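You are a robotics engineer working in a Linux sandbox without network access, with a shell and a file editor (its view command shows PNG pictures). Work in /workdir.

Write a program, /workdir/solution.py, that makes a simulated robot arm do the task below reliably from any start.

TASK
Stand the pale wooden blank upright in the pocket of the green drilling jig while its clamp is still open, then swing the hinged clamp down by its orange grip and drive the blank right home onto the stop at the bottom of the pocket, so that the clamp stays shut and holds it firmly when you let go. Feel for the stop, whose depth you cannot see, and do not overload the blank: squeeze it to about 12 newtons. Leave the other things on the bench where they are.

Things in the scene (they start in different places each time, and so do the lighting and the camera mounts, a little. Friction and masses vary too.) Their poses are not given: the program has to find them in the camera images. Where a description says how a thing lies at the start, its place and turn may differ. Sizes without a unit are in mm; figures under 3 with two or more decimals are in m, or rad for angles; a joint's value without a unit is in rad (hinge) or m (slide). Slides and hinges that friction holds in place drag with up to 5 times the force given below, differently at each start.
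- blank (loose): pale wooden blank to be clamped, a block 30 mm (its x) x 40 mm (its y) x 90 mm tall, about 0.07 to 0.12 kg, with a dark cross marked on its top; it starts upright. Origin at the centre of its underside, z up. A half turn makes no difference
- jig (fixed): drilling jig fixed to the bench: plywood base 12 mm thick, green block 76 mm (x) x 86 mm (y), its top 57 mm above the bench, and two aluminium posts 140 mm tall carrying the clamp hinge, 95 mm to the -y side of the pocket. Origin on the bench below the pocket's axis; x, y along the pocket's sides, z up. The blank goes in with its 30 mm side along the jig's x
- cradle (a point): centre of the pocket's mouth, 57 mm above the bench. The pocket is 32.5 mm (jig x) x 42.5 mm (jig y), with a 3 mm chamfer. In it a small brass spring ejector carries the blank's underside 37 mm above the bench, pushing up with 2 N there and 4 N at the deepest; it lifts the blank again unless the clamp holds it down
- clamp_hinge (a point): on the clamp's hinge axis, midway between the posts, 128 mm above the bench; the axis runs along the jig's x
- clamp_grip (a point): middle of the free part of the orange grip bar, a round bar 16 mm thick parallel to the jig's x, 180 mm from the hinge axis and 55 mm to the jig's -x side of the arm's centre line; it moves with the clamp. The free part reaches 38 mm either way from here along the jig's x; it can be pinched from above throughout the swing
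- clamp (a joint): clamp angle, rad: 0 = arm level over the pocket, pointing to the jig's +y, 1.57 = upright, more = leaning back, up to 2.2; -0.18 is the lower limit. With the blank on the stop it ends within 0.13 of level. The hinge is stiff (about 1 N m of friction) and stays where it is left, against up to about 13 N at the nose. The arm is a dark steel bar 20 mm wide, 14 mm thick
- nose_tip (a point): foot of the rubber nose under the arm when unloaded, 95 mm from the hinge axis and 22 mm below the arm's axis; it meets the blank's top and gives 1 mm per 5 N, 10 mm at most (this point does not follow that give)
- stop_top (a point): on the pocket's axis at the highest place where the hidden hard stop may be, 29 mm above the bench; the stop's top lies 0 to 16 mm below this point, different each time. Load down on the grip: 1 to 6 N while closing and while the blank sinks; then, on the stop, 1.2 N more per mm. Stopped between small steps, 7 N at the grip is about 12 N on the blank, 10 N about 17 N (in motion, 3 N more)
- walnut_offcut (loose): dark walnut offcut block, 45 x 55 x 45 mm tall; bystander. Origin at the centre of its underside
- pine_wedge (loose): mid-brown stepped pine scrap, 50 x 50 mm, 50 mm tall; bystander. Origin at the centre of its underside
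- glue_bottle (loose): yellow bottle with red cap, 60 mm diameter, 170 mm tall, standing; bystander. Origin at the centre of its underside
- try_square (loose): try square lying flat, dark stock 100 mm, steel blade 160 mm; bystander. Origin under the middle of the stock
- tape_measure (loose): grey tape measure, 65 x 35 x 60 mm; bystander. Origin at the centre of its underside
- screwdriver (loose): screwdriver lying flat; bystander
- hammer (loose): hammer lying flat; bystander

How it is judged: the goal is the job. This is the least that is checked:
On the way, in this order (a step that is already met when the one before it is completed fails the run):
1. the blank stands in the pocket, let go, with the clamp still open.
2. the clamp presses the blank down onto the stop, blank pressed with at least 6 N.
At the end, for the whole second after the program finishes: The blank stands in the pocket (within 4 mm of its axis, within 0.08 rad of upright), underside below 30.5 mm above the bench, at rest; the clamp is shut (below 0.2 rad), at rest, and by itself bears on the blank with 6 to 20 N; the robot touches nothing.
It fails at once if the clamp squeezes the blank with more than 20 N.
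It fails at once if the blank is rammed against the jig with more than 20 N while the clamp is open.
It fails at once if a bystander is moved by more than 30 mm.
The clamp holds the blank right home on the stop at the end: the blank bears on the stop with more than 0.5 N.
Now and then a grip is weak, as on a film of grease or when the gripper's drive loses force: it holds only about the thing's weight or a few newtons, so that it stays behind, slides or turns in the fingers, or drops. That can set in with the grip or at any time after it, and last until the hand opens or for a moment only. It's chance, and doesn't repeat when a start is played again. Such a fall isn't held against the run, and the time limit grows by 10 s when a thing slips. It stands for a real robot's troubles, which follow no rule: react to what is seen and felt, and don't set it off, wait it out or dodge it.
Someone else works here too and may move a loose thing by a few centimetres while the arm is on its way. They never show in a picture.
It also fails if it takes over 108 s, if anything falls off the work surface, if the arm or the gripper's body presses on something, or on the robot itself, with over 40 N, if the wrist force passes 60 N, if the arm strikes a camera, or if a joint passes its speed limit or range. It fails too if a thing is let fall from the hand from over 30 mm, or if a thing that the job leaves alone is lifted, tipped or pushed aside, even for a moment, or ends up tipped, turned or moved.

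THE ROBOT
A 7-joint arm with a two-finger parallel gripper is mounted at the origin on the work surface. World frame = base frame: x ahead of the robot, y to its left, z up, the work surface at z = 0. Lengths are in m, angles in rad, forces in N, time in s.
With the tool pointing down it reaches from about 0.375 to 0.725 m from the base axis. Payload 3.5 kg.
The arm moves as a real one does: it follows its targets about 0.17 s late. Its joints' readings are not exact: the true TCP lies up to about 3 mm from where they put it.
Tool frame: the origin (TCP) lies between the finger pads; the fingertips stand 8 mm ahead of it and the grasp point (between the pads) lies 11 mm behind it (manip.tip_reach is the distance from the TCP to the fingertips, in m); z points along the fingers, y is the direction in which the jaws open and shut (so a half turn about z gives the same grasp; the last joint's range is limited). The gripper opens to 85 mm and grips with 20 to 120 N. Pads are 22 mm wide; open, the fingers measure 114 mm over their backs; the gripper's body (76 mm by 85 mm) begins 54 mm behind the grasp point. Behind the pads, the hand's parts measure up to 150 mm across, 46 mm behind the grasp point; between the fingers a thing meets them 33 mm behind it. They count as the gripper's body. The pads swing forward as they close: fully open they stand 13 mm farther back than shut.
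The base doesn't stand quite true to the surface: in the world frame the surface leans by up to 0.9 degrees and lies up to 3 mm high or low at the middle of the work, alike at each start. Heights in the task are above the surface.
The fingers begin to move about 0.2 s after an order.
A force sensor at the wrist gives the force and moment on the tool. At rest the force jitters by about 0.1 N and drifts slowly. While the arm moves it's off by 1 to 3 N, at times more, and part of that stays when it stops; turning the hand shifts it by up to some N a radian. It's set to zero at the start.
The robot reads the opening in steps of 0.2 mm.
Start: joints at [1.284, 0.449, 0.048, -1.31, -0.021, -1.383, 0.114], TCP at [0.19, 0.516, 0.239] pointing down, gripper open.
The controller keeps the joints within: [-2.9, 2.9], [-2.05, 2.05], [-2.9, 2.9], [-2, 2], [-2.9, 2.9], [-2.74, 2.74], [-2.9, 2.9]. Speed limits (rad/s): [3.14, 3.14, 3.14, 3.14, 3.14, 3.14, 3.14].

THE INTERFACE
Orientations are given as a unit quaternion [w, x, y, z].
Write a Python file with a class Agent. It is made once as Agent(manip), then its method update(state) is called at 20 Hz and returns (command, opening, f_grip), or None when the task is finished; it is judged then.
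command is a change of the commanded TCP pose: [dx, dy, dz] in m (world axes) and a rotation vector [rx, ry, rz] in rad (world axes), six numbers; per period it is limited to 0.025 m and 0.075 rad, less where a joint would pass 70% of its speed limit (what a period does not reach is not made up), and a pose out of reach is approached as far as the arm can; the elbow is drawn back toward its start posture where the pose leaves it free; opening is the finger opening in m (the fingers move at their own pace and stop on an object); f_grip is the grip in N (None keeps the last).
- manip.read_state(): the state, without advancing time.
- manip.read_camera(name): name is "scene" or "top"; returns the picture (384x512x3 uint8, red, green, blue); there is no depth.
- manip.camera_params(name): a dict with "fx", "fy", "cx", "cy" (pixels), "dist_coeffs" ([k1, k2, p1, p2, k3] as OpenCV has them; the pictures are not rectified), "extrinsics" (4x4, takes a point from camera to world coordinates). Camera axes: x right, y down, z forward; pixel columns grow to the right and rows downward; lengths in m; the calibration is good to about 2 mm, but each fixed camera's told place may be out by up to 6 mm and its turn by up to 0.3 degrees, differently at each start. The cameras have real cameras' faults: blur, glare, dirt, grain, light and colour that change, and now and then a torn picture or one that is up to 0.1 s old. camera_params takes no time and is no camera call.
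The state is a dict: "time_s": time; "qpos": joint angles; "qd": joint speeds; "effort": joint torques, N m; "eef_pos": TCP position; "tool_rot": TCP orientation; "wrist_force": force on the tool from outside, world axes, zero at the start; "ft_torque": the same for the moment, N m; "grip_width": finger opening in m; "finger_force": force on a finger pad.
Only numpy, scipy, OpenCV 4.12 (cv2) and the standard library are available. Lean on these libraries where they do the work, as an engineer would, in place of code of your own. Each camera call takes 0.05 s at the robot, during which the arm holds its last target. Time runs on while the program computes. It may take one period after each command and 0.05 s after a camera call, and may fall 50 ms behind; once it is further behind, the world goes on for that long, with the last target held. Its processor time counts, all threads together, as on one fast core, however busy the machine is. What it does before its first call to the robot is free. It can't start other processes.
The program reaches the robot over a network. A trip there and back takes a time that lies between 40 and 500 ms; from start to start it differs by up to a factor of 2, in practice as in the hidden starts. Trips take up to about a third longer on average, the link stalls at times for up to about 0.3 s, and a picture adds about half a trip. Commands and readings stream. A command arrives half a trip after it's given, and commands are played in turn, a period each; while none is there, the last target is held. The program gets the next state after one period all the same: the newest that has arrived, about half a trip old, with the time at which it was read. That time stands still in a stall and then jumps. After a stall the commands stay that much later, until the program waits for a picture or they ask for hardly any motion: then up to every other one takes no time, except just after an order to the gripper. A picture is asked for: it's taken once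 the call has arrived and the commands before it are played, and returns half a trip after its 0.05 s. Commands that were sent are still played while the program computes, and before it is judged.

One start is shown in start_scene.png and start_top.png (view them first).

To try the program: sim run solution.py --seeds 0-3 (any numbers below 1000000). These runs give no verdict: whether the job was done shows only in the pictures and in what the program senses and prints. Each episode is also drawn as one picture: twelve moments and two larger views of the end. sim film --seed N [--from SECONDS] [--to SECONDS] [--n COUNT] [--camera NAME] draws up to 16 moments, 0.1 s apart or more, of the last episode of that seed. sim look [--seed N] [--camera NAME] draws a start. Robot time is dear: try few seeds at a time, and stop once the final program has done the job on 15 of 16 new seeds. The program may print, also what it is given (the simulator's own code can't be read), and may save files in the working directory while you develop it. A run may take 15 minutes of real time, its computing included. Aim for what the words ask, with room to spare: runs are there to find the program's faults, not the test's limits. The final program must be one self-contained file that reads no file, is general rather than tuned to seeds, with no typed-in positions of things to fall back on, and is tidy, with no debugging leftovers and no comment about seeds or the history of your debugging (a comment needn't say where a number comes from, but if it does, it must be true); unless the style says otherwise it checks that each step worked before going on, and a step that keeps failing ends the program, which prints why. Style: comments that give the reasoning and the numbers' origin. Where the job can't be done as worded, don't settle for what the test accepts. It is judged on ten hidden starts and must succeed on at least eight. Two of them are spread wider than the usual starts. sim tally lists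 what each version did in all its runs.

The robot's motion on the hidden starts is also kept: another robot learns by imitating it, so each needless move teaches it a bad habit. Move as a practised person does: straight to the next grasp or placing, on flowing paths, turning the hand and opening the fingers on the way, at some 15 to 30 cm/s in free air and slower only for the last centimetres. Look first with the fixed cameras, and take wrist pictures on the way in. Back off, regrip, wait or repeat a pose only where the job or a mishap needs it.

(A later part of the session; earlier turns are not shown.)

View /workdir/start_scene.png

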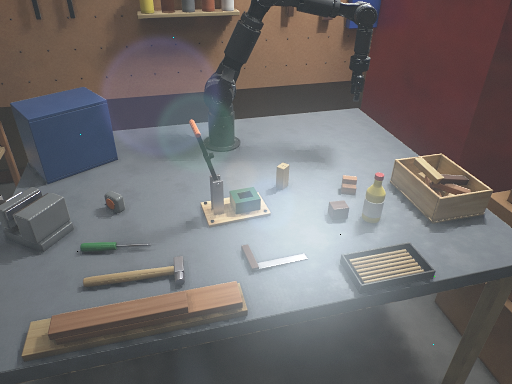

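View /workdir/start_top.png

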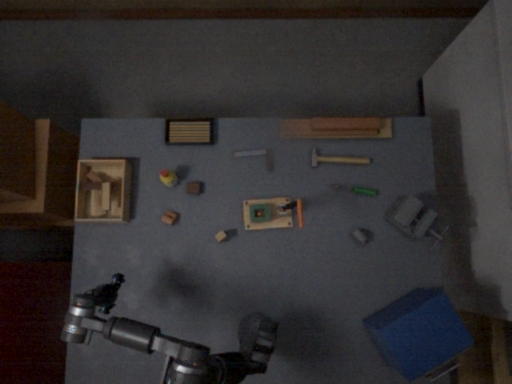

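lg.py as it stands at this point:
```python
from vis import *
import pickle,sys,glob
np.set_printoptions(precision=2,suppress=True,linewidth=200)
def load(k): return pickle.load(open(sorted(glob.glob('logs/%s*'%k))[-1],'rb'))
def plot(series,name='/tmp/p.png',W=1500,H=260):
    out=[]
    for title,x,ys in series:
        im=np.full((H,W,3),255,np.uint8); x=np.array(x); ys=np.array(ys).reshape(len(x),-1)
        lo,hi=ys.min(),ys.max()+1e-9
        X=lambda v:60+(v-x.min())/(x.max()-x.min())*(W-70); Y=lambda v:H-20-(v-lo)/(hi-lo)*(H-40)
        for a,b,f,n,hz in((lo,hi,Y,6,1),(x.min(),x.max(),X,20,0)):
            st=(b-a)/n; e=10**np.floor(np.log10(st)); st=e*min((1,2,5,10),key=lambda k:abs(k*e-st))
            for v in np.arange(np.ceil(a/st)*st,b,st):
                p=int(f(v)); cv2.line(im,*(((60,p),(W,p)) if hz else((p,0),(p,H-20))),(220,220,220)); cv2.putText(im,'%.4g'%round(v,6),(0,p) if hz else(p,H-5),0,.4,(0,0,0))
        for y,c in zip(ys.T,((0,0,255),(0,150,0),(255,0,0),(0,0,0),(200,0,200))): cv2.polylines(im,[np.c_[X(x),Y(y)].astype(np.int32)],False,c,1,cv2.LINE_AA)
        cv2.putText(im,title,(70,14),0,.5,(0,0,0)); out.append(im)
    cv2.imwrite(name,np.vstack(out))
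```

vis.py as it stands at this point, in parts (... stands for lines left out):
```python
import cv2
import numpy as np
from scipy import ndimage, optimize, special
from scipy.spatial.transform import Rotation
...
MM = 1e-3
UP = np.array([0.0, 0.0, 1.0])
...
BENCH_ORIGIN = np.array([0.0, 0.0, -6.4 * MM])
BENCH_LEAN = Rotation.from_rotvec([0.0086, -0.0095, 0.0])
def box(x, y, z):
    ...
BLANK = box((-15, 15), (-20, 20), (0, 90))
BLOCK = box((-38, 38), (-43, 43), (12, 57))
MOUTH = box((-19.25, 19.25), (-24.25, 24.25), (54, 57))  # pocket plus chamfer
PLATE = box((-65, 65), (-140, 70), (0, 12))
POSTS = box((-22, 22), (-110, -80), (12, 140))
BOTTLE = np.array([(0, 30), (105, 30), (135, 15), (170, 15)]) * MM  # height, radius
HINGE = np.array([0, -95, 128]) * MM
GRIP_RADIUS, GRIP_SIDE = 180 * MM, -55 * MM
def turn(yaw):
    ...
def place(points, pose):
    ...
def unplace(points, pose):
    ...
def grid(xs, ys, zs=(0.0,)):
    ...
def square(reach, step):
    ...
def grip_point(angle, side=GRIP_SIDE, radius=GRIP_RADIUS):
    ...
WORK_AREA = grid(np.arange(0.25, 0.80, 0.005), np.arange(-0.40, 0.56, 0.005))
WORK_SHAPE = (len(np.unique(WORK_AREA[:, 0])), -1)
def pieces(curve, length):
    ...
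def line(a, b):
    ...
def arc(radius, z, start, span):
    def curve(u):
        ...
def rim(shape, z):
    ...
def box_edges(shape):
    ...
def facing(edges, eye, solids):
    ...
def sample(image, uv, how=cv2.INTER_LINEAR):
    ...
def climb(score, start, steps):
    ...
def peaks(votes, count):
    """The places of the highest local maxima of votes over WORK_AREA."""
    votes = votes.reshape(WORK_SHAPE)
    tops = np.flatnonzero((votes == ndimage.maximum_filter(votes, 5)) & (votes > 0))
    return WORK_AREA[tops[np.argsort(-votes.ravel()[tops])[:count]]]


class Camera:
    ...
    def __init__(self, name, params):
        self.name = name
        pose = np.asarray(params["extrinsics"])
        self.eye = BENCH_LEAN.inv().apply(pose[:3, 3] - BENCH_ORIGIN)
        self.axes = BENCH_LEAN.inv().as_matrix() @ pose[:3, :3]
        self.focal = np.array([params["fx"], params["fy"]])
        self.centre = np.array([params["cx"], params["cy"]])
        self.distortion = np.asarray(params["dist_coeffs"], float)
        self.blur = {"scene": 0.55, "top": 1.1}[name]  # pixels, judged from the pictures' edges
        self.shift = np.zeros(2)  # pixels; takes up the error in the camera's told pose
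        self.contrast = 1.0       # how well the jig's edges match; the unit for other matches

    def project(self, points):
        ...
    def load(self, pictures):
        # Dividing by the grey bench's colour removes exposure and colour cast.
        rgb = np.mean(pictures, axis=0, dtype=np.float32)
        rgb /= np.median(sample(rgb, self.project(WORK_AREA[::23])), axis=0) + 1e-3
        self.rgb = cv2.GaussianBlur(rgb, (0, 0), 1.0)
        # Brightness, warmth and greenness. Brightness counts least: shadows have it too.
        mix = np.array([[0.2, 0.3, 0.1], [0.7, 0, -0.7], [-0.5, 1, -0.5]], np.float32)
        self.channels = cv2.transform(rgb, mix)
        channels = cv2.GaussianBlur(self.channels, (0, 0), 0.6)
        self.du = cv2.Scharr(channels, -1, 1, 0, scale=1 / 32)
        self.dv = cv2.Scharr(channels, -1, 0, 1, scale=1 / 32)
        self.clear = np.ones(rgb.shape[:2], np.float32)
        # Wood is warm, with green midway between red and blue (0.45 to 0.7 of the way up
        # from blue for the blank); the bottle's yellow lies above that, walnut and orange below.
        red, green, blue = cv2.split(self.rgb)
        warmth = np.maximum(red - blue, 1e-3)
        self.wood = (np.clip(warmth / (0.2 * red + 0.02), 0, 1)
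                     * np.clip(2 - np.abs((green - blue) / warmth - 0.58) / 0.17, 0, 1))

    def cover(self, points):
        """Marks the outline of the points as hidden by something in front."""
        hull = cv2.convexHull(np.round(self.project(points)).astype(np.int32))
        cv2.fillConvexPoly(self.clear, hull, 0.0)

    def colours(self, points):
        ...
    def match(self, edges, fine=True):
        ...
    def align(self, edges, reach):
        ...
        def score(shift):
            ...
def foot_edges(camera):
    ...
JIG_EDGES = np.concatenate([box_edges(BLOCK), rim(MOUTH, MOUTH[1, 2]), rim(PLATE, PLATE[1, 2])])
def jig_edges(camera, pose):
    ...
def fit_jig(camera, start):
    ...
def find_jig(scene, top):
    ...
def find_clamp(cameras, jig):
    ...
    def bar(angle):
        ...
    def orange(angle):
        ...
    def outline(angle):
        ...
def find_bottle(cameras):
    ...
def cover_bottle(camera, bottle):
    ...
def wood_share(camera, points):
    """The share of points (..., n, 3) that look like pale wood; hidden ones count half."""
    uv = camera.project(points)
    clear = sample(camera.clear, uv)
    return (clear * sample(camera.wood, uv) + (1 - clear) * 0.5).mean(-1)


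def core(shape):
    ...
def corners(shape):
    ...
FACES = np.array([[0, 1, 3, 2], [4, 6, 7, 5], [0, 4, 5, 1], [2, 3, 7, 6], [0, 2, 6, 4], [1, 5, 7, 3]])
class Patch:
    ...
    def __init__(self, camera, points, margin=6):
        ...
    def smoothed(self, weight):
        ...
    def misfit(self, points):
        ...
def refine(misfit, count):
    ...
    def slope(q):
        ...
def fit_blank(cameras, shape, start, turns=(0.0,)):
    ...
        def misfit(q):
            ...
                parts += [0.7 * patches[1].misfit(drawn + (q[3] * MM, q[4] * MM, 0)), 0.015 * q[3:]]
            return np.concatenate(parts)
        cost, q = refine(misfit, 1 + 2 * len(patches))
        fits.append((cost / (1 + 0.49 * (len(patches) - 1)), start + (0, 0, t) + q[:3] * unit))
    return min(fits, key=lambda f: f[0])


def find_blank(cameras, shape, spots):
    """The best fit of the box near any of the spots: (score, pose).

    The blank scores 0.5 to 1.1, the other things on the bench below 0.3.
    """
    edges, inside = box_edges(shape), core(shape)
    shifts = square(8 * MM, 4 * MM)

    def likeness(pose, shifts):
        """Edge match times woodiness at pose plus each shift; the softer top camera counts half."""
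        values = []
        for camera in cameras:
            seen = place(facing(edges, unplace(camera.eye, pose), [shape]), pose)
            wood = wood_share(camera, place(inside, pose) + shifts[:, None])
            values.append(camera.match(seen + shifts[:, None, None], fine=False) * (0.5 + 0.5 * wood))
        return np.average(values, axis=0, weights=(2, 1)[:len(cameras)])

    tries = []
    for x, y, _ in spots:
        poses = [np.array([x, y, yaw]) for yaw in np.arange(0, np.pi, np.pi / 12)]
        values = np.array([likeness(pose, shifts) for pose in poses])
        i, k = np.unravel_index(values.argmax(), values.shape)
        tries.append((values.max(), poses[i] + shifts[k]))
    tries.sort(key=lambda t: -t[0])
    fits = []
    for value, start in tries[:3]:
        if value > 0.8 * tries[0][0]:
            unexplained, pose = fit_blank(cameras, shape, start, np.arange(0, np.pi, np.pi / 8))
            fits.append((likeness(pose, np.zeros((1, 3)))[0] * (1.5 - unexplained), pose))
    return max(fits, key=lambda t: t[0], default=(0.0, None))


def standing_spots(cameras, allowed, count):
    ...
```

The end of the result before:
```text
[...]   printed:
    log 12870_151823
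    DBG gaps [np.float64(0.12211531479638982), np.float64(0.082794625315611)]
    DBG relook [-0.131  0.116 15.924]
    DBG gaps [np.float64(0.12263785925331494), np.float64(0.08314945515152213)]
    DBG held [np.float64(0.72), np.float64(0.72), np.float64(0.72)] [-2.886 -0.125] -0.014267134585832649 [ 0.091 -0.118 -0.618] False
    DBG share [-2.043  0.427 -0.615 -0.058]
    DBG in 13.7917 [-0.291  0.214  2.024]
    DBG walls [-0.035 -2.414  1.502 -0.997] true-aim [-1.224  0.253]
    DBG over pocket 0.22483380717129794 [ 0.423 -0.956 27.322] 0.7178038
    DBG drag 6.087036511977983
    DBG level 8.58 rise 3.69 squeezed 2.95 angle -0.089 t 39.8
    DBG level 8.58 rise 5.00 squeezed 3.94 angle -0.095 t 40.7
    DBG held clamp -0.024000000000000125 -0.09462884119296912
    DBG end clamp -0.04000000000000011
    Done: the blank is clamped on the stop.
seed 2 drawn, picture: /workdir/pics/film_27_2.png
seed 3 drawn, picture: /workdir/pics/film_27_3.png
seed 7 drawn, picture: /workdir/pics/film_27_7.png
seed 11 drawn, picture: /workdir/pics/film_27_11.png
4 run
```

```bash
cd /workdir; cat > a6.py <<'E'
from lg import *
S=[]
for k in sys.argv[1:]:
    d=load(k); L=[l for l in d['log'] if l['mark']=='swing']; v=d['vars']; jr=v['jig_for_arm']
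    t=np.array([l['t'] for l in L]); P=np.array([unplace(l['pose'][:3],jr)-HINGE for l in L]); a=np.arctan2(P[:,2],P[:,1])
    F=np.array([(l['force']-v['unloaded'])@turn(jr[2]) for l in L])
    fr=F[:,1]*np.cos(a)+F[:,2]*np.sin(a); ft=-F[:,1]*np.sin(a)+F[:,2]*np.cos(a)
    S.append((k+' side rad tan pinch/5 angle*10',t,np.c_[F[:,0],fr,ft,[l['st']['finger_force']/5 for l in L],np.minimum(a*10,12)]))
plot(S)
E
python3 a6.py 12865 12866 12868 12870; python3 - <<'E'
from lg import *
for l in load(12868)['log']:
    if 4.7<l['t']<6.3: print('%.2f'%l['t'],l['pose'][:3]*1e3,l['force'],'%.1f %.1f'%(l['w']*1e3,l['st']['finger_force']),l['op'])
E
```

View /tmp/p.png

View /workdir/pics/film_27_2.png

```text
4.74 [463.86 318.49  75.38] [-0.57  0.53  0.07] 57.4 0.0 0.0
4.78 [463.82 318.43  75.3 ] [-0.61  0.45  0.12] 51.0 0.0 0.0
4.83 [463.74 318.41  75.21] [-0.68  0.46  0.36] 43.5 0.0 0.0
4.88 [463.68 318.37  75.13] [-0.58  0.4   0.29] 35.7 0.0 0.0
4.93 [463.55 318.22  75.17] [-0.66  0.19  1.48] 29.7 23.8 0.0
4.98 [463.59 318.23  75.17] [-0.46  0.52  1.88] 29.7 24.0 0.0
5.05 [463.59 318.22  75.15] [-0.52  0.58  3.7 ] 29.7 24.2 0.0
5.09 [463.58 318.19  75.13] [-0.56  0.67  4.4 ] 29.7 24.3 0.0
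5.14 [463.54 318.22  74.98] [-0.37  0.44  2.25] 29.7 23.2 0.0
5.19 [463.51 318.22  74.84] [-0.46  0.22  0.98] 29.9 8.3 0.0
5.25 [463.52 318.23  74.65] [-0.36  0.19  0.62] 29.9 4.0 0.0
5.29 [463.49 318.26  74.57] [-0.79  0.17  0.32] 29.9 3.7 0.0
5.33 [463.5  318.27  74.68] [-0.92  0.1  -0.24] 29.9 3.6 0.0
5.38 [463.48 318.3   75.07] [-0.43  0.2  -0.54] 29.9 3.5 0.0
5.44 [463.33 318.19  76.68] [-0.4   0.59 -1.43] 29.9 3.4 0.0
5.48 [463.18 318.08  79.73] [-0.55  0.33 -1.68] 29.9 3.0 0.0
5.55 [463.28 318.06  87.88] [-0.94  0.62 -1.03] 29.9 2.3 0.0
5.60 [463.36 318.05  96.01] [-0.14  0.38 -2.31] 29.9 2.2 0.0
5.64 [463.5  317.95 103.58] [ 0.11  0.5  -1.18] 29.9 3.2 0.0
5.68 [463.68 317.76 111.58] [ 0.13 -0.63 -1.45] 27.6 0.0 0.0
5.73 [463.8  316.89 120.97] [-1.83  2.82  0.7 ] 19.7 0.0 0.0
5.78 [465.15 313.55 128.19] [-2.51  0.95  0.68] 13.0 0.0 0.0
5.83 [467.54 307.42 135.78] [-2.93  0.1   1.54] 4.9 0.0 0.0
5.88 [471.15 297.74 142.7 ] [-0.98  1.02  1.6 ] 0.2 0.0 0.0
5.94 [475.93 285.52 147.69] [-2.13 -0.09 -1.38] 0.0 0.0 0.0
5.99 [481.12 273.93 151.09] [-1.   -0.27  0.33] 0.0 0.0 0.0
6.02 [483.69 267.94 152.4 ] [-0.36 -0.14  1.03] 0.0 0.0 0.0
6.05 [486.8  260.05 153.55] [-0.62  0.87 -1.02] 0.0 0.0 0.0
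6.12 [489.94 246.95 155.02] [ 1.55 -3.72  0.06] 0.0 0.0 0.0
6.19 [489.53 245.6  154.97] [-0.26 -0.67  0.24] 0.0 0.0 0.0
6.25 [489.09 246.58 154.96] [-0.7   0.74  0.34] 0.0 0.0 0.075
```

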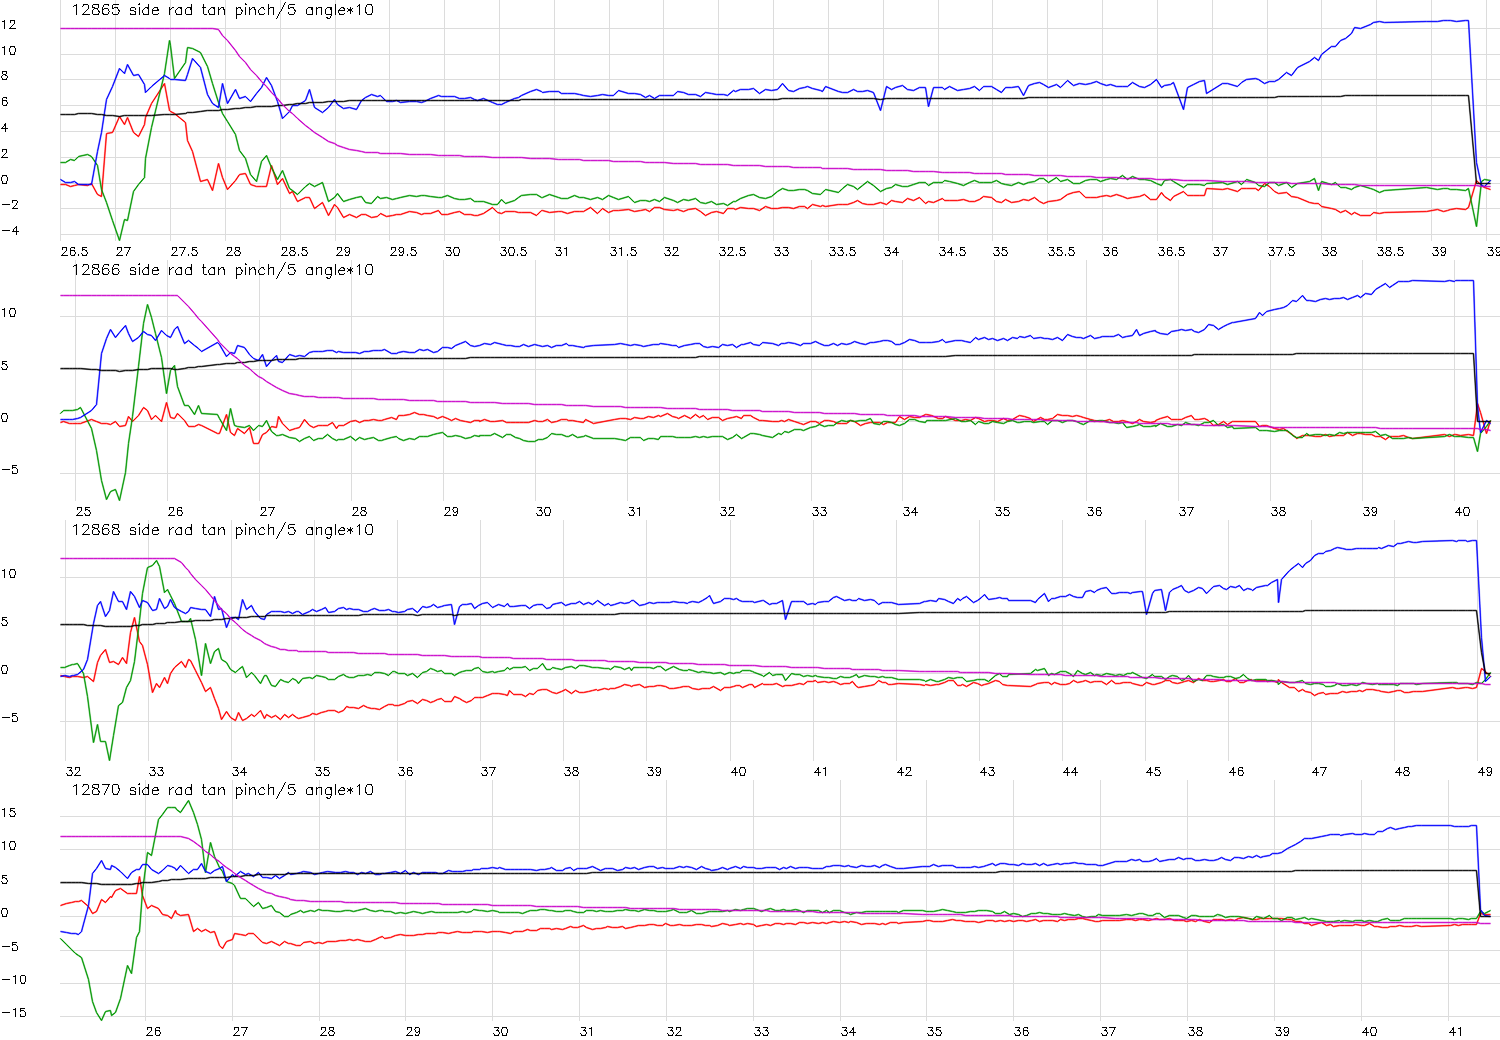

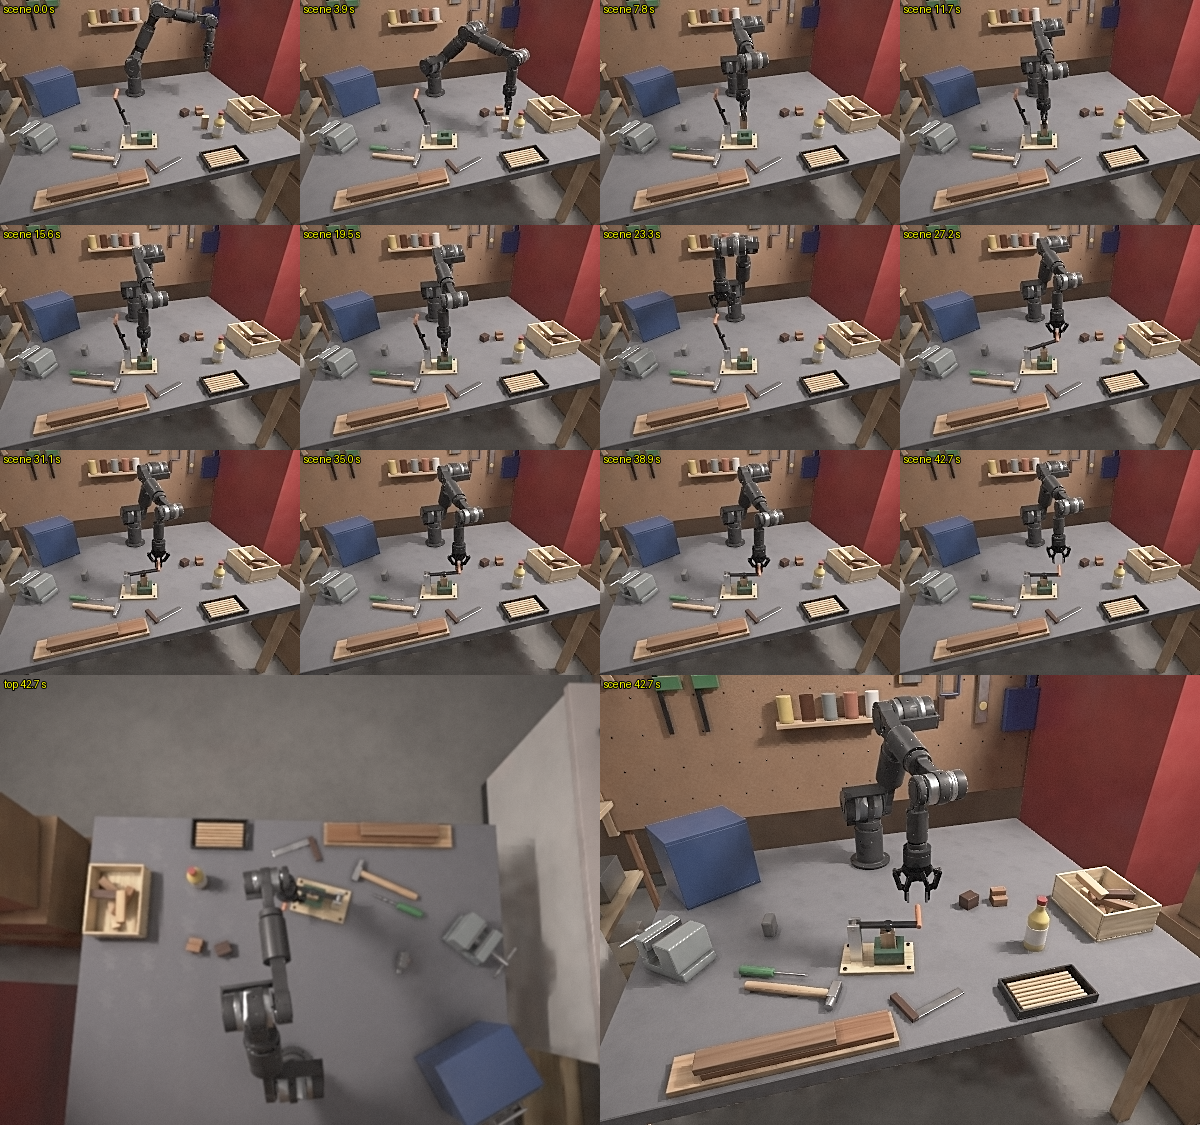

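```bash
cd /workdir; cat > a7.py <<'E'
from lg import *
def cross(S,centre,a,b):
    lum=S.channels[...,0]
    ang=np.arange(12)[:,None]*np.pi/6
    ring=11*MM*(np.cos(ang)*a+np.sin(ang)*b); mid=3*MM*(np.cos(ang)*a+np.sin(ang)*b)
    sh=square(3*MM,1.5*MM); c=centre+sh[:,:1]*a+sh[:,1:2]*b
    r=sample(lum,S.project(c[:,None]+ring)); m=sample(lum,S.project(c[:,None]+mid))
    return (1-m.mean(1)/np.median(r,1)).max()
for f in sorted(glob.glob('data/s*.pk'))+sorted(glob.glob('logs/*')):
    d=pickle.load(open(f,'rb')); S=Camera('scene',d['cam']['scene'])
    S.load([d['im']['scene'][0] if 'im' in d else d['pics'][2][1]]); S.contrast=.35
    b=find_bottle([S]); cover_bottle(S,b)
    ok=(WORK_AREA[:,1]>.1)&(WORK_AREA[:,1]<.48)&(np.hypot(*WORK_AREA.T[:2])<.73)
    v,p=find_blank([S],BLANK,standing_spots([S],ok,6)); R=turn(p[2]); c=np.r_[p[:2],0]
    e=unplace(S.eye,p); k=int(abs(e[1])>abs(e[0])); 
    print(f,'%.2f top %.3f'%(v,cross(S,c+.09*UP,R[:,0],R[:,1])),'side',np.array([cross(S,c+R[:,k]*np.sign(e[k])*BLANK[1,k]+z*UP,R[:,1-k],UP) for z in(.025,.06)]), 'sat',sample(S.rgb,S.project((c+.09*UP)[None]))[0])
E
python3 a7.py
```

```text
data/s0.pk 0.36 top 0.046 side [0.02 0.03] sat [1.2  1.17 1.03]
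data/s1.pk 1.01 top 0.120 side [0.01 0.01] sat [1.63 1.47 1.21]
data/s10.pk 0.72 top 0.127 side [-0.03  0.06] sat [1.47 1.37 1.09]
data/s11.pk 1.03 top 0.144 side [0.05 0.06] sat [1.47 1.22 0.93]
data/s2.pk 0.00 top 0.003 side [0.11 0.35] sat [1.07 1.07 1.09]
data/s3.pk 0.94 top 0.118 side [-0.    0.01] sat [1.2  1.14 0.96]
data/s4.pk 1.15 top 0.118 side [0.04 0.03] sat [1.26 1.17 0.93]
data/s5.pk 0.72 top 0.083 side [0.02 0.08] sat [1.29 1.22 0.98]
data/s6.pk 0.52 top 0.169 side [0.02 0.01] sat [1.04 0.91 0.68]
data/s7.pk 0.90 top 0.199 side [0.01 0.05] sat [1.4  1.11 0.85]
data/s8.pk 0.70 top 0.060 side [0.01 0.02] sat [1.05 1.01 0.84]
data/s9.pk 0.88 top 0.024 side [0.02 0.  ] sat [1.1  1.11 1.  ]
logs/12865_154201.pk 0.85 top 0.200 side [0. 0.] sat [1.1  0.94 0.71]
logs/12866_154279.pk 0.76 top 0.053 side [0.06 0.02] sat [1.33 1.28 1.11]
logs/12868_151797.pk 0.83 top 0.185 side [0.01 0.06] sat [1.3  1.03 0.8 ]
logs/12870_151823.pk 1.10 top 0.130 side [0.03 0.05] sat [1.41 1.15 0.88]
logs/5637_152650.pk 0.72 top 0.033 side [0.02 0.01] sat [1.67 1.61 1.53]
logs/5638_152982.pk 0.75 top 0.083 side [-0.03  0.14] sat [1.33 1.23 0.99]
logs/7459_152650.pk 0.72 top 0.041 side [0.03 0.01] sat [1.67 1.62 1.51]
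logs/7461_154201.pk 0.93 top 0.118 side [0.   0.01] sat [1.2  1.11 0.88]
logs/7463_152982.pk 0.74 top 0.069 side [0.05 0.07] sat [1.37 1.31 1.04]
logs/7467_151797.pk 0.84 top 0.172 side [0.02 0.05] sat [1.29 1.03 0.8 ]
logs/8525_153115.pk 0.93 top 0.029 side [ 0.01 -0.  ] sat [1.13 1.15 1.04]
logs/8636_151823.pk 1.10 top 0.115 side [0.04 0.04] sat [1.41 1.15 0.88]
```

```bash
cd /workdir; cat > a8.py <<'E'
from lg import *
out=[]
for i in (2,0,9,10):
    d=pickle.load(open('data/s%d.pk'%i,'rb')); S,P=cs=[Camera(c,d['cam'][c]) for c in('scene','top')]
    for c in cs: c.load(d['im'][c.name][:1])
    S.align(foot_edges(S),5); j=find_jig(*cs)
    print(find_bottle([S]),find_bottle(cs)); b=find_bottle(cs)
    for c in cs: cover_bottle(c,b)
    ok=(WORK_AREA[:,1]>.1)&(WORK_AREA[:,1]<.48)&(np.hypot(*WORK_AREA.T[:2])<.73)
    print(standing_spots([S],ok,6)[:,:2].ravel()*1e3,find_blank([S],BLANK,standing_spots([S],ok,6)))
    out.append(np.hstack([cv2.resize((c.wood*(.5+.5*c.clear))[130:260,a:a+170],None,fx=3,fy=3,interpolation=0) for c,a in((S,250),(P,120))]))
cv2.imwrite('/tmp/a.png',(np.vstack(out)*255).astype(np.uint8))
E
python3 a8.py
```

View /tmp/a.png

```text
[0.69 0.38 0.  ] [0.69 0.37 0.  ]
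[615. 325. 470. 370. 460. 355. 655. 300. 560. 335. 520. 355.] (np.float64(0.8108150497640958), array([0.6 , 0.33, 2.75]))
[0.72 0.33 0.  ] [0.72 0.33 0.  ]
[590. 210. 550. 230. 470. 195. 485. 210. 630. 190. 440. 225.] (np.float64(0.37030859776290015), array([0.58, 0.21, 4.12]))
[0.68 0.4  0.  ] [0.68 0.4  0.  ]
[390. 340. 540. 390. 525. 370. 435. 315. 330. 370. 480. 400.] (np.float64(0.8933560039504564), array([0.37, 0.35, 3.73]))
[0.68 0.37 0.  ] [0.68 0.37 0.  ]
[555. 405. 525. 430. 480. 225. 430. 240. 485. 460. 525. 210.] (np.float64(0.6661411253876338), array([0.56, 0.42, 2.25]))
```

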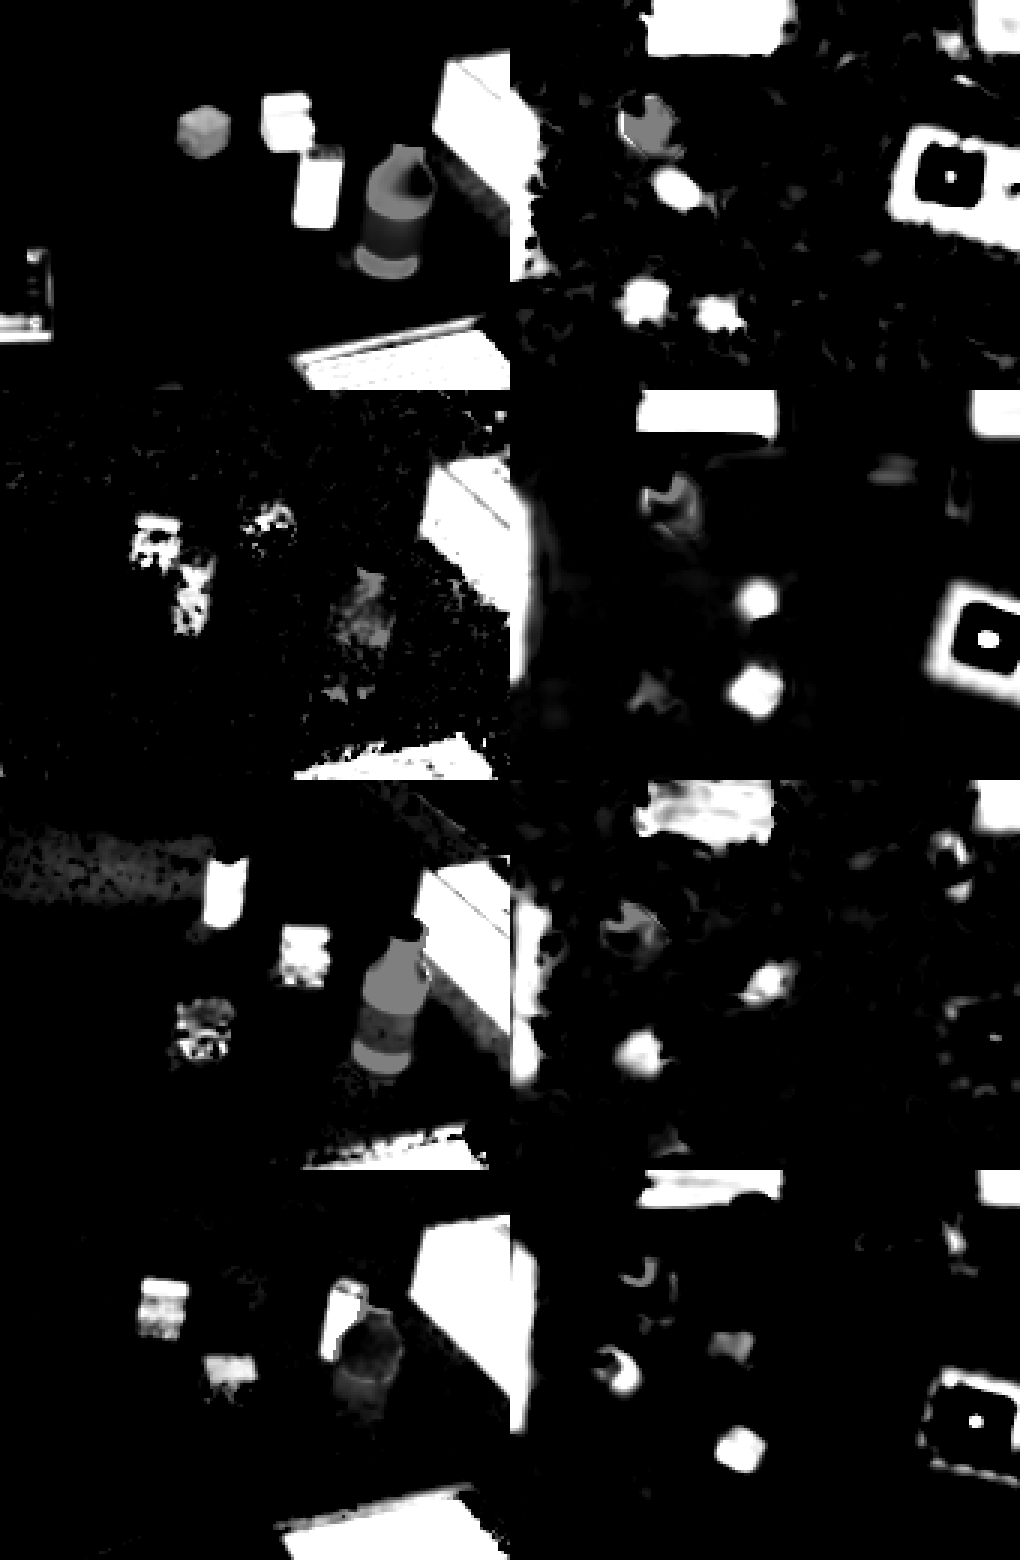

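```bash
cd /workdir; python3 - <<'E'
s=open('vis.py').read()
s=s.replace("""        self.channels = cv2.transform(rgb, mix)
        channels = cv2.GaussianBlur(self.channels, (0, 0), 0.6)
        self.du = cv2.Scharr(channels, -1, 1, 0, scale=1 / 32)
        self.dv = cv2.Scharr(channels, -1, 0, 1, scale=1 / 32)
""","""        self.channels = cv2.GaussianBlur(cv2.transform(rgb, mix), (0, 0), 0.6)
        self.du = cv2.Scharr(self.channels, -1, 1, 0, scale=1 / 32)
        self.dv = cv2.Scharr(self.channels, -1, 0, 1, scale=1 / 32)
""")
s=s.replace('''{"scene": 0.55, "top": 1.1}[name]  # pixels, judged from the pictures' edges''','''{"scene": 0.8, "top": 1.25}[name]  # pixels: judged from the edges, with load()'s smoothing''')
i=s.index("        # Wood is warm"); j=s.index("    def cover(")
s=s[:i]+'''        # All wood is warmer than the bench, even under glare. Which wood it is, the shape has to tell.
        red, _, blue = cv2.split(self.rgb)
        self.wood = np.clip((red - blue) / (0.12 * red + 0.02) - 0.2, 0, 1)

'''+s[j:]
s=s.replace("look like pale wood","look like wood")
i=s.index("def find_blank")
s=s[:i]+'''def find_blank(cameras, shape, allowed):
    """The best fit of the box within the allowed part of WORK_AREA: (score, pose).

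    The blank scores 0.5 to 1.2, the other things on the bench below 0.35.
    """
    edges, inside = box_edges(shape), core(shape)
    weights = (2, 1)[:len(cameras)]  # the top camera is coarser and softer

    # First by colour: wood where the box's axis would be, and something else around it.
    spots = WORK_AREA[allowed]
    axis = np.linspace(*shape[:, 2], 7)[1::2, None] * UP
    ring = arc(np.linalg.norm(shape[1, :2]) + 8 * MM, shape[:, 2].mean(), 0, 2 * np.pi)[::2, 0]
    votes = sum(wood_share(c, spots[:, None] + axis) - 0.5 * wood_share(c, spots[:, None] + ring) for c in cameras)
    chosen = np.flatnonzero(allowed)[np.argsort(-votes)[:100 + len(spots) // 25]]
    spots = WORK_AREA[chosen]

    def likeness(yaw, spots):
        """Edge match times woodiness at each spot."""
        values = []
        for camera in cameras:
            seen = facing(edges, (camera.eye - spots.mean(0)) @ turn(yaw), [shape]) @ turn(yaw).T
            wood = wood_share(camera, inside @ turn(yaw).T + spots[:, None])
            values.append(camera.match(seen + spots[:, None, None], fine=False) * (0.5 + 0.5 * wood))
        return np.average(values, axis=0, weights=weights)

    # Then by edges, and the best three by drawing. Each turn is tried, as the edges often mislead by a quarter turn.
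    yaws = np.arange(0, np.pi, np.pi / (8 if shape[1, 0] < 30 * MM else 16))
    values = np.array([likeness(yaw, spots) for yaw in yaws])
    votes = np.zeros(len(WORK_AREA))
    votes[chosen] = values.max(0)
    fits = []
    for spot in peaks(votes, 3):
        here = values[:, np.linalg.norm(spots - spot, axis=1).argmin()]
        if here.max() > 0.8 * values.max():
            unexplained, pose = fit_blank(cameras, shape, spot, yaws[np.argsort(-here)[:8]])
            fits.append((likeness(pose[2], pose[None] * (1, 1, 0))[0] * (1.5 - unexplained), pose))
    return max(fits, key=lambda fit: fit[0], default=(0.0, None))


def cross_depth(camera, centre, u, v):
    """How much darker the middle of an end face is than its border: 0.1 to 0.2 with the cross, else below 0.06."""
    angles = np.arange(12)[:, None] * np.pi / 6
    circle = np.cos(angles) * u + np.sin(angles) * v
    centres = (centre + square(3 * MM, 1.5 * MM)[:, :2] @ np.array([u, v]))[:, None]
    middle, border = (sample(camera.channels[..., 0], camera.project(centres + r * circle)) for r in (2 * MM, 11 * MM))
    return np.max(1 - middle.mean(1) / np.median(border, axis=1))
'''
s=s.replace("maximum_filter(votes, 5)","maximum_filter(votes, 7)")
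open('vis.py','w').write(s)
E
cat > st.py <<'E'
import sys,importlib,pickle,time,glob
V=importlib.import_module(sys.argv[1]); globals().update(vars(V))
from multiprocessing import Pool
np.set_printoptions(precision=2,suppress=True,linewidth=200)
def spoil(im,rng,lvl):
    if not lvl: return im
    x=(im/255.)**2.2*np.exp(rng.uniform(-.8,.4))*rng.uniform(.88,1.12,3)
    yy,xx=np.mgrid[:384,:512]; x=x+rng.uniform(0,.15)*np.exp(-((xx-rng.uniform(150,400))**2+(yy-200)**2)/2/80**2)[...,None]
    x=cv2.GaussianBlur(x,(0,0),rng.uniform(.1,.7))
    return np.clip(np.clip(x,0,1)**(1/2.2)*255+rng.normal(0,rng.uniform(0,12),x.shape),0,255).astype(np.uint8)
def one(f):
    d=pickle.load(open(f,'rb')); o=[]; rng=np.random.default_rng(1)
    for lvl in (0,1,1):
        ims={c:spoil(d['im'][c][0] if 'im' in d else d['pics'][i][1],rng,lvl) for i,c in enumerate(('scene','top'))}
        S,P=cs=[Camera(c,d['cam'][c]) for c in('scene','top')]
        for c in cs:c.load([ims[c.name]])
        S.align(foot_edges(S),5); j=find_jig(S,P)
        if j is None: o.append(f+' NO JIG'); continue
        a=find_clamp(cs,j); b=find_bottle(cs); b1=find_bottle([S])
        for c in cs:
            if b is not None: cover_bottle(c,b)
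        r=np.hypot(*WORK_AREA.T[:2]); l=unplace(WORK_AREA,j)
        ok=(r>.33)&(r<.77)&~((l>PLATE[0]-.01)&(l<PLATE[1]+.01)).all(1)
        t=time.process_time(); v,p=find_blank(cs,BLANK,ok); t1=time.process_time()
        if not lvl: ref=j,a,p,b
        near=np.hypot(*(WORK_AREA[:,:2]-ref[2][:2]).T)
        v1,p1=find_blank(cs[:1],BLANK,ok&(near<.08)); t2=time.process_time()
        v2,_=find_blank(cs,BLANK,ok&(near>.035)); v3,_=find_blank(cs[:1],BLANK,ok&(near>.035)&(near<.15))
        w=lambda q:np.r_[(q-ref[2])[:2]*1e3,(q[2]-ref[2][2]+1.57)%np.pi-1.57]
        bad=max(abs(w(p)*[1,1,20]).max(),abs(w(p1)*[1,1,20]).max())>3
        o.append(' '.join(map(str,(f[5:10],lvl,(j-ref[0])*[1e3,1e3,1],a and round(a-ref[1],2),[None if x is None else round(np.linalg.norm(x-ref[3])*1e3) for x in (b,b1)],w(p),w(p1),np.array([v,v1,v2,v3]),np.array([t1-t,t2-t1]),'BAD'*int(bad)))))
    return '\n'.join(o)
with Pool(4) as p: print('\n'.join(p.map(one,sorted(sum((glob.glob(g) for g in sys.argv[2:]),[])))))
E
OMP_NUM_THREADS=1 OPENBLAS_NUM_THREADS=1 python3 st.py vis 'data/s*.pk'
```

```text
Traceback (most recent call last):
  File "/workdir/st.py", line 33, in <module>
    with Pool(4) as p: print('\n'.join(p.map(one,sorted(sum((glob.glob(g) for g in sys.argv[2:]),[])))))
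                                       ~~~~~^^^^^^^^^^^^^^^^^^^^^^^^^^^^^^^^^^^^^^^^^^^^^^^^^^^^^^^^^^
_pickle.PicklingError: Can't pickle <function one at 0x7f0fffd513a0>: attribute lookup one on vis failed
```

```bash
cd /workdir; sed -i 's/globals().update(vars(V))/globals().update({k:v for k,v in vars(V).items() if k[0]!="_"})/' st.py; OMP_NUM_THREADS=1 OPENBLAS_NUM_THREADS=1 python3 st.py vis 'data/s*.pk'
```

```text
s0.pk 0 [0. 0. 0.] 0.0 [0, 5] [0. 0. 0.] [-0.06  0.13 -0.01] [0.59 0.42 0.18 0.14] [1.93 0.27] 
s0.pk 1 [ 0.19 -0.36 -0.  ] -0.0 [0, 5] [ 0.19 -0.07  0.  ] [0.06 0.05 0.  ] [0.51 0.42 0.18 0.1 ] [1.9  0.26] 
s0.pk 1 [ 0.09 -0.01  0.  ] -0.0 [0, 0] [-0.74  0.46  0.01] [-1.06  0.52  0.01] [0.51 0.35 0.18 0.23] [1.74 0.2 ] 
s1.pk 0 [0. 0. 0.] 0.0 [0, 0] [0. 0. 0.] [-0.05  0.01  0.02] [1.05 0.94 0.29 0.94] [1.09 0.23] 
s1.pk 1 [ 0.   -0.16 -0.  ] -0.0 [7, 7] [-0.26 -0.09  0.02] [-0.32 -0.07  0.04] [0.77 0.76 0.23 0.77] [1.13 0.32] 
s1.pk 1 [-0.13  0.07  0.  ] 0.0 [0, 0] [-0.13  0.08  0.01] [-0.2   0.1   0.03] [0.88 0.74 0.27 0.76] [1.16 0.27] 
s10.p 0 [0. 0. 0.] 0.0 [0, 0] [0. 0. 0.] [-0.13  0.    0.01] [ 0.68  0.67 -0.18  0.45] [1.56 0.24] 
s10.p 1 [ 0.01 -0.09 -0.  ] 0.0 [5, 7] [ 0.06 -0.08  0.03] [ 0.   -0.03  0.03] [ 0.53  0.51 -0.17  0.29] [1.62 0.32] 
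s10.p 1 [ 0.12 -0.22 -0.  ] 0.0 [0, 0] [ 0.46  0.08 -0.03] [ 0.2   0.08 -0.01] [ 0.58  0.53 -0.14  0.52] [1.79 0.27] 
s11.p 0 [0. 0. 0.] 0.0 [0, 0] [0. 0. 0.] [-0.03 -0.01  0.  ] [0.58 0.87 0.24 0.69] [2.26 0.24] 
s11.p 1 [-0.15  0.06  0.  ] 0.0 [5, 5] [-0.61  0.24 -0.01] [-0.66  0.24 -0.  ] [0.51 0.74 0.19 0.24] [1.6  0.16] 
s11.p 1 [ 0.19 -0.08  0.  ] 0.0 [5, 5] [-0.2   0.24  0.01] [-0.24  0.24  0.01] [0.54 0.8  0.19 0.7 ] [1.27 0.18] 
s2.pk 0 [0. 0. 0.] 0.0 [0, 5] [0. 0. 0.] [-0.01  0.16 -0.02] [0.89 0.82 0.22 0.8 ] [1.09 0.24] 
s2.pk 1 [ 0.24 -0.09  0.  ] 0.0 [5, 7] [ 0.44 -0.45 -0.  ] [ 0.42 -0.3  -0.02] [ 0.75  0.74 -0.08  0.71] [0.97 0.24] 
s2.pk 1 [-0.01 -0.13 -0.  ] 0.0 [0, 0] [-0.12  0.04 -0.  ] [-0.16  0.21 -0.02] [ 0.86  0.76 -0.02  0.75] [1.   0.46] 
s3.pk 0 [0. 0. 0.] 0.0 [0, 0] [0. 0. 0.] [-0. -0.  0.] [0.95 1.01 0.01 1.02] [1.36 0.28] 
s3.pk 1 [ 0.37 -0.33  0.  ] -0.0 [0, 0] [-0.07  0.17 -0.02] [-0.13  0.21 -0.02] [0.83 0.91 0.04 0.9 ] [1.22 0.29] 
s3.pk 1 [-0.18 -0.    0.  ] 0.0 [5, 0] [-0.21  0.3   0.  ] [-0.23  0.32  0.  ] [0.86 0.88 0.4  0.89] [1.14 0.25] 
s4.pk 0 [0. 0. 0.] 0.0 [0, 0] [0. 0. 0.] [-0.04  0.03 -0.  ] [ 1.11  1.21  0.03 -0.09] [0.94 0.17] 
s4.pk 1 [0.19 0.23 0.  ] 0.0 [5, 7] [-0.43  0.54  0.01] [-0.49  0.59  0.01] [ 0.95  1.07 -0.1  -0.22] [1.14 0.48] 
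s4.pk 1 [ 0.4  -0.05  0.01] 0.0 [0, 0] [-0.08  0.02  0.01] [-0.15  0.05  0.01] [ 1.03  1.09 -0.    0.05] [0.66 0.14] 
s5.pk 0 [0. 0. 0.] 0.0 [0, 5] [0. 0. 0.] [-0.06  0.3  -0.01] [0.81 0.8  0.24 0.85] [1.08 0.24] 
s5.pk 1 [ 0.1   0.22 -0.  ] 0.0 [0, 5] [ 0.04  0.38 -0.01] [-0.13  0.57 -0.01] [0.76 0.81 0.49 0.86] [0.59 0.21] 
s5.pk 1 [0.37 0.02 0.  ] 0.0 [0, 5] [ 0.91 -0.14 -0.  ] [ 1.2   0.82 -0.05] [0.76 0.72 0.26 0.78] [1.13 0.3 ] 
s6.pk 0 [0. 0. 0.] 0.0 [0, 0] [0. 0. 0.] [-0.04  0.03 -0.  ] [0.7  0.72 0.19 0.13] [1.22 0.21] 
s6.pk 1 [-0.45 -0.19  0.  ] 0.0 [5, 0] [-0.72  0.29  0.01] [-0.81  0.36  0.01] [0.58 0.66 0.14 0.2 ] [1.03 0.24] 
s6.pk 1 [15.9  -1.4  -0.01] -0.04 [5, 0] [ 0.17  0.03 -0.  ] [-0.5   0.35 -0.  ] [0.71 0.95 0.26 0.23] [1.76 0.21] 
s7.pk 0 [0. 0. 0.] 0.0 [0, 5] [0. 0. 0.] [-0.05  0.02  0.01] [0.85 0.78 0.08 0.51] [1.   0.19] 
s7.pk 1 [ 0.32 -0.31  0.  ] -0.0 [0, 5] [-0.75  0.03 -0.  ] [-0.89  0.12  0.01] [0.68 0.63 0.09 0.45] [1.03 0.29] 
s7.pk 1 [-0.26 -0.02  0.  ] 0.0 [0, 5] [0.07 0.03 0.  ] [0.04 0.05 0.02] [0.78 0.68 0.1  0.49] [1.06 0.24] 
s8.pk 0 [0. 0. 0.] 0.0 [0, 0] [0. 0. 0.] [-0.06 -0.07  0.01] [0.92 0.84 0.13 0.27] [1.17 0.28] 
s8.pk 1 [ 0.22 -0.16 -0.  ] -0.01 [0, 0] [-0.55 -0.09  0.03] [-0.45 -0.25  0.04] [0.57 0.79 0.11 0.06] [1.17 0.28] 
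s8.pk 1 [ 0.05  0.27 -0.  ] -0.01 [5, 5] [-0.19 -0.17  0.01] [ 0.05 -0.56  0.03] [0.59 0.67 0.2  0.42] [1.21 0.29] 
s9.pk 0 [0. 0. 0.] 0.0 [0, 0] [0. 0. 0.] [-0.12  0.06 -0.  ] [0.68 0.92 0.23 0.98] [2.25 0.13] 
s9.pk 1 [-0.06 -0.33  0.  ] -0.0 [5, 0] [-0.27 -0.12  0.02] [-0.4  -0.06  0.03] [0.59 0.8  0.25 0.85] [2.4  0.23] 
s9.pk 1 [-0.07 -0.04 -0.  ] 0.0 [5, 0] [-0.51  0.29  0.01] [-0.66  0.38  0.01] [0.63 0.82 0.23 0.82] [2.31 0.12]
```

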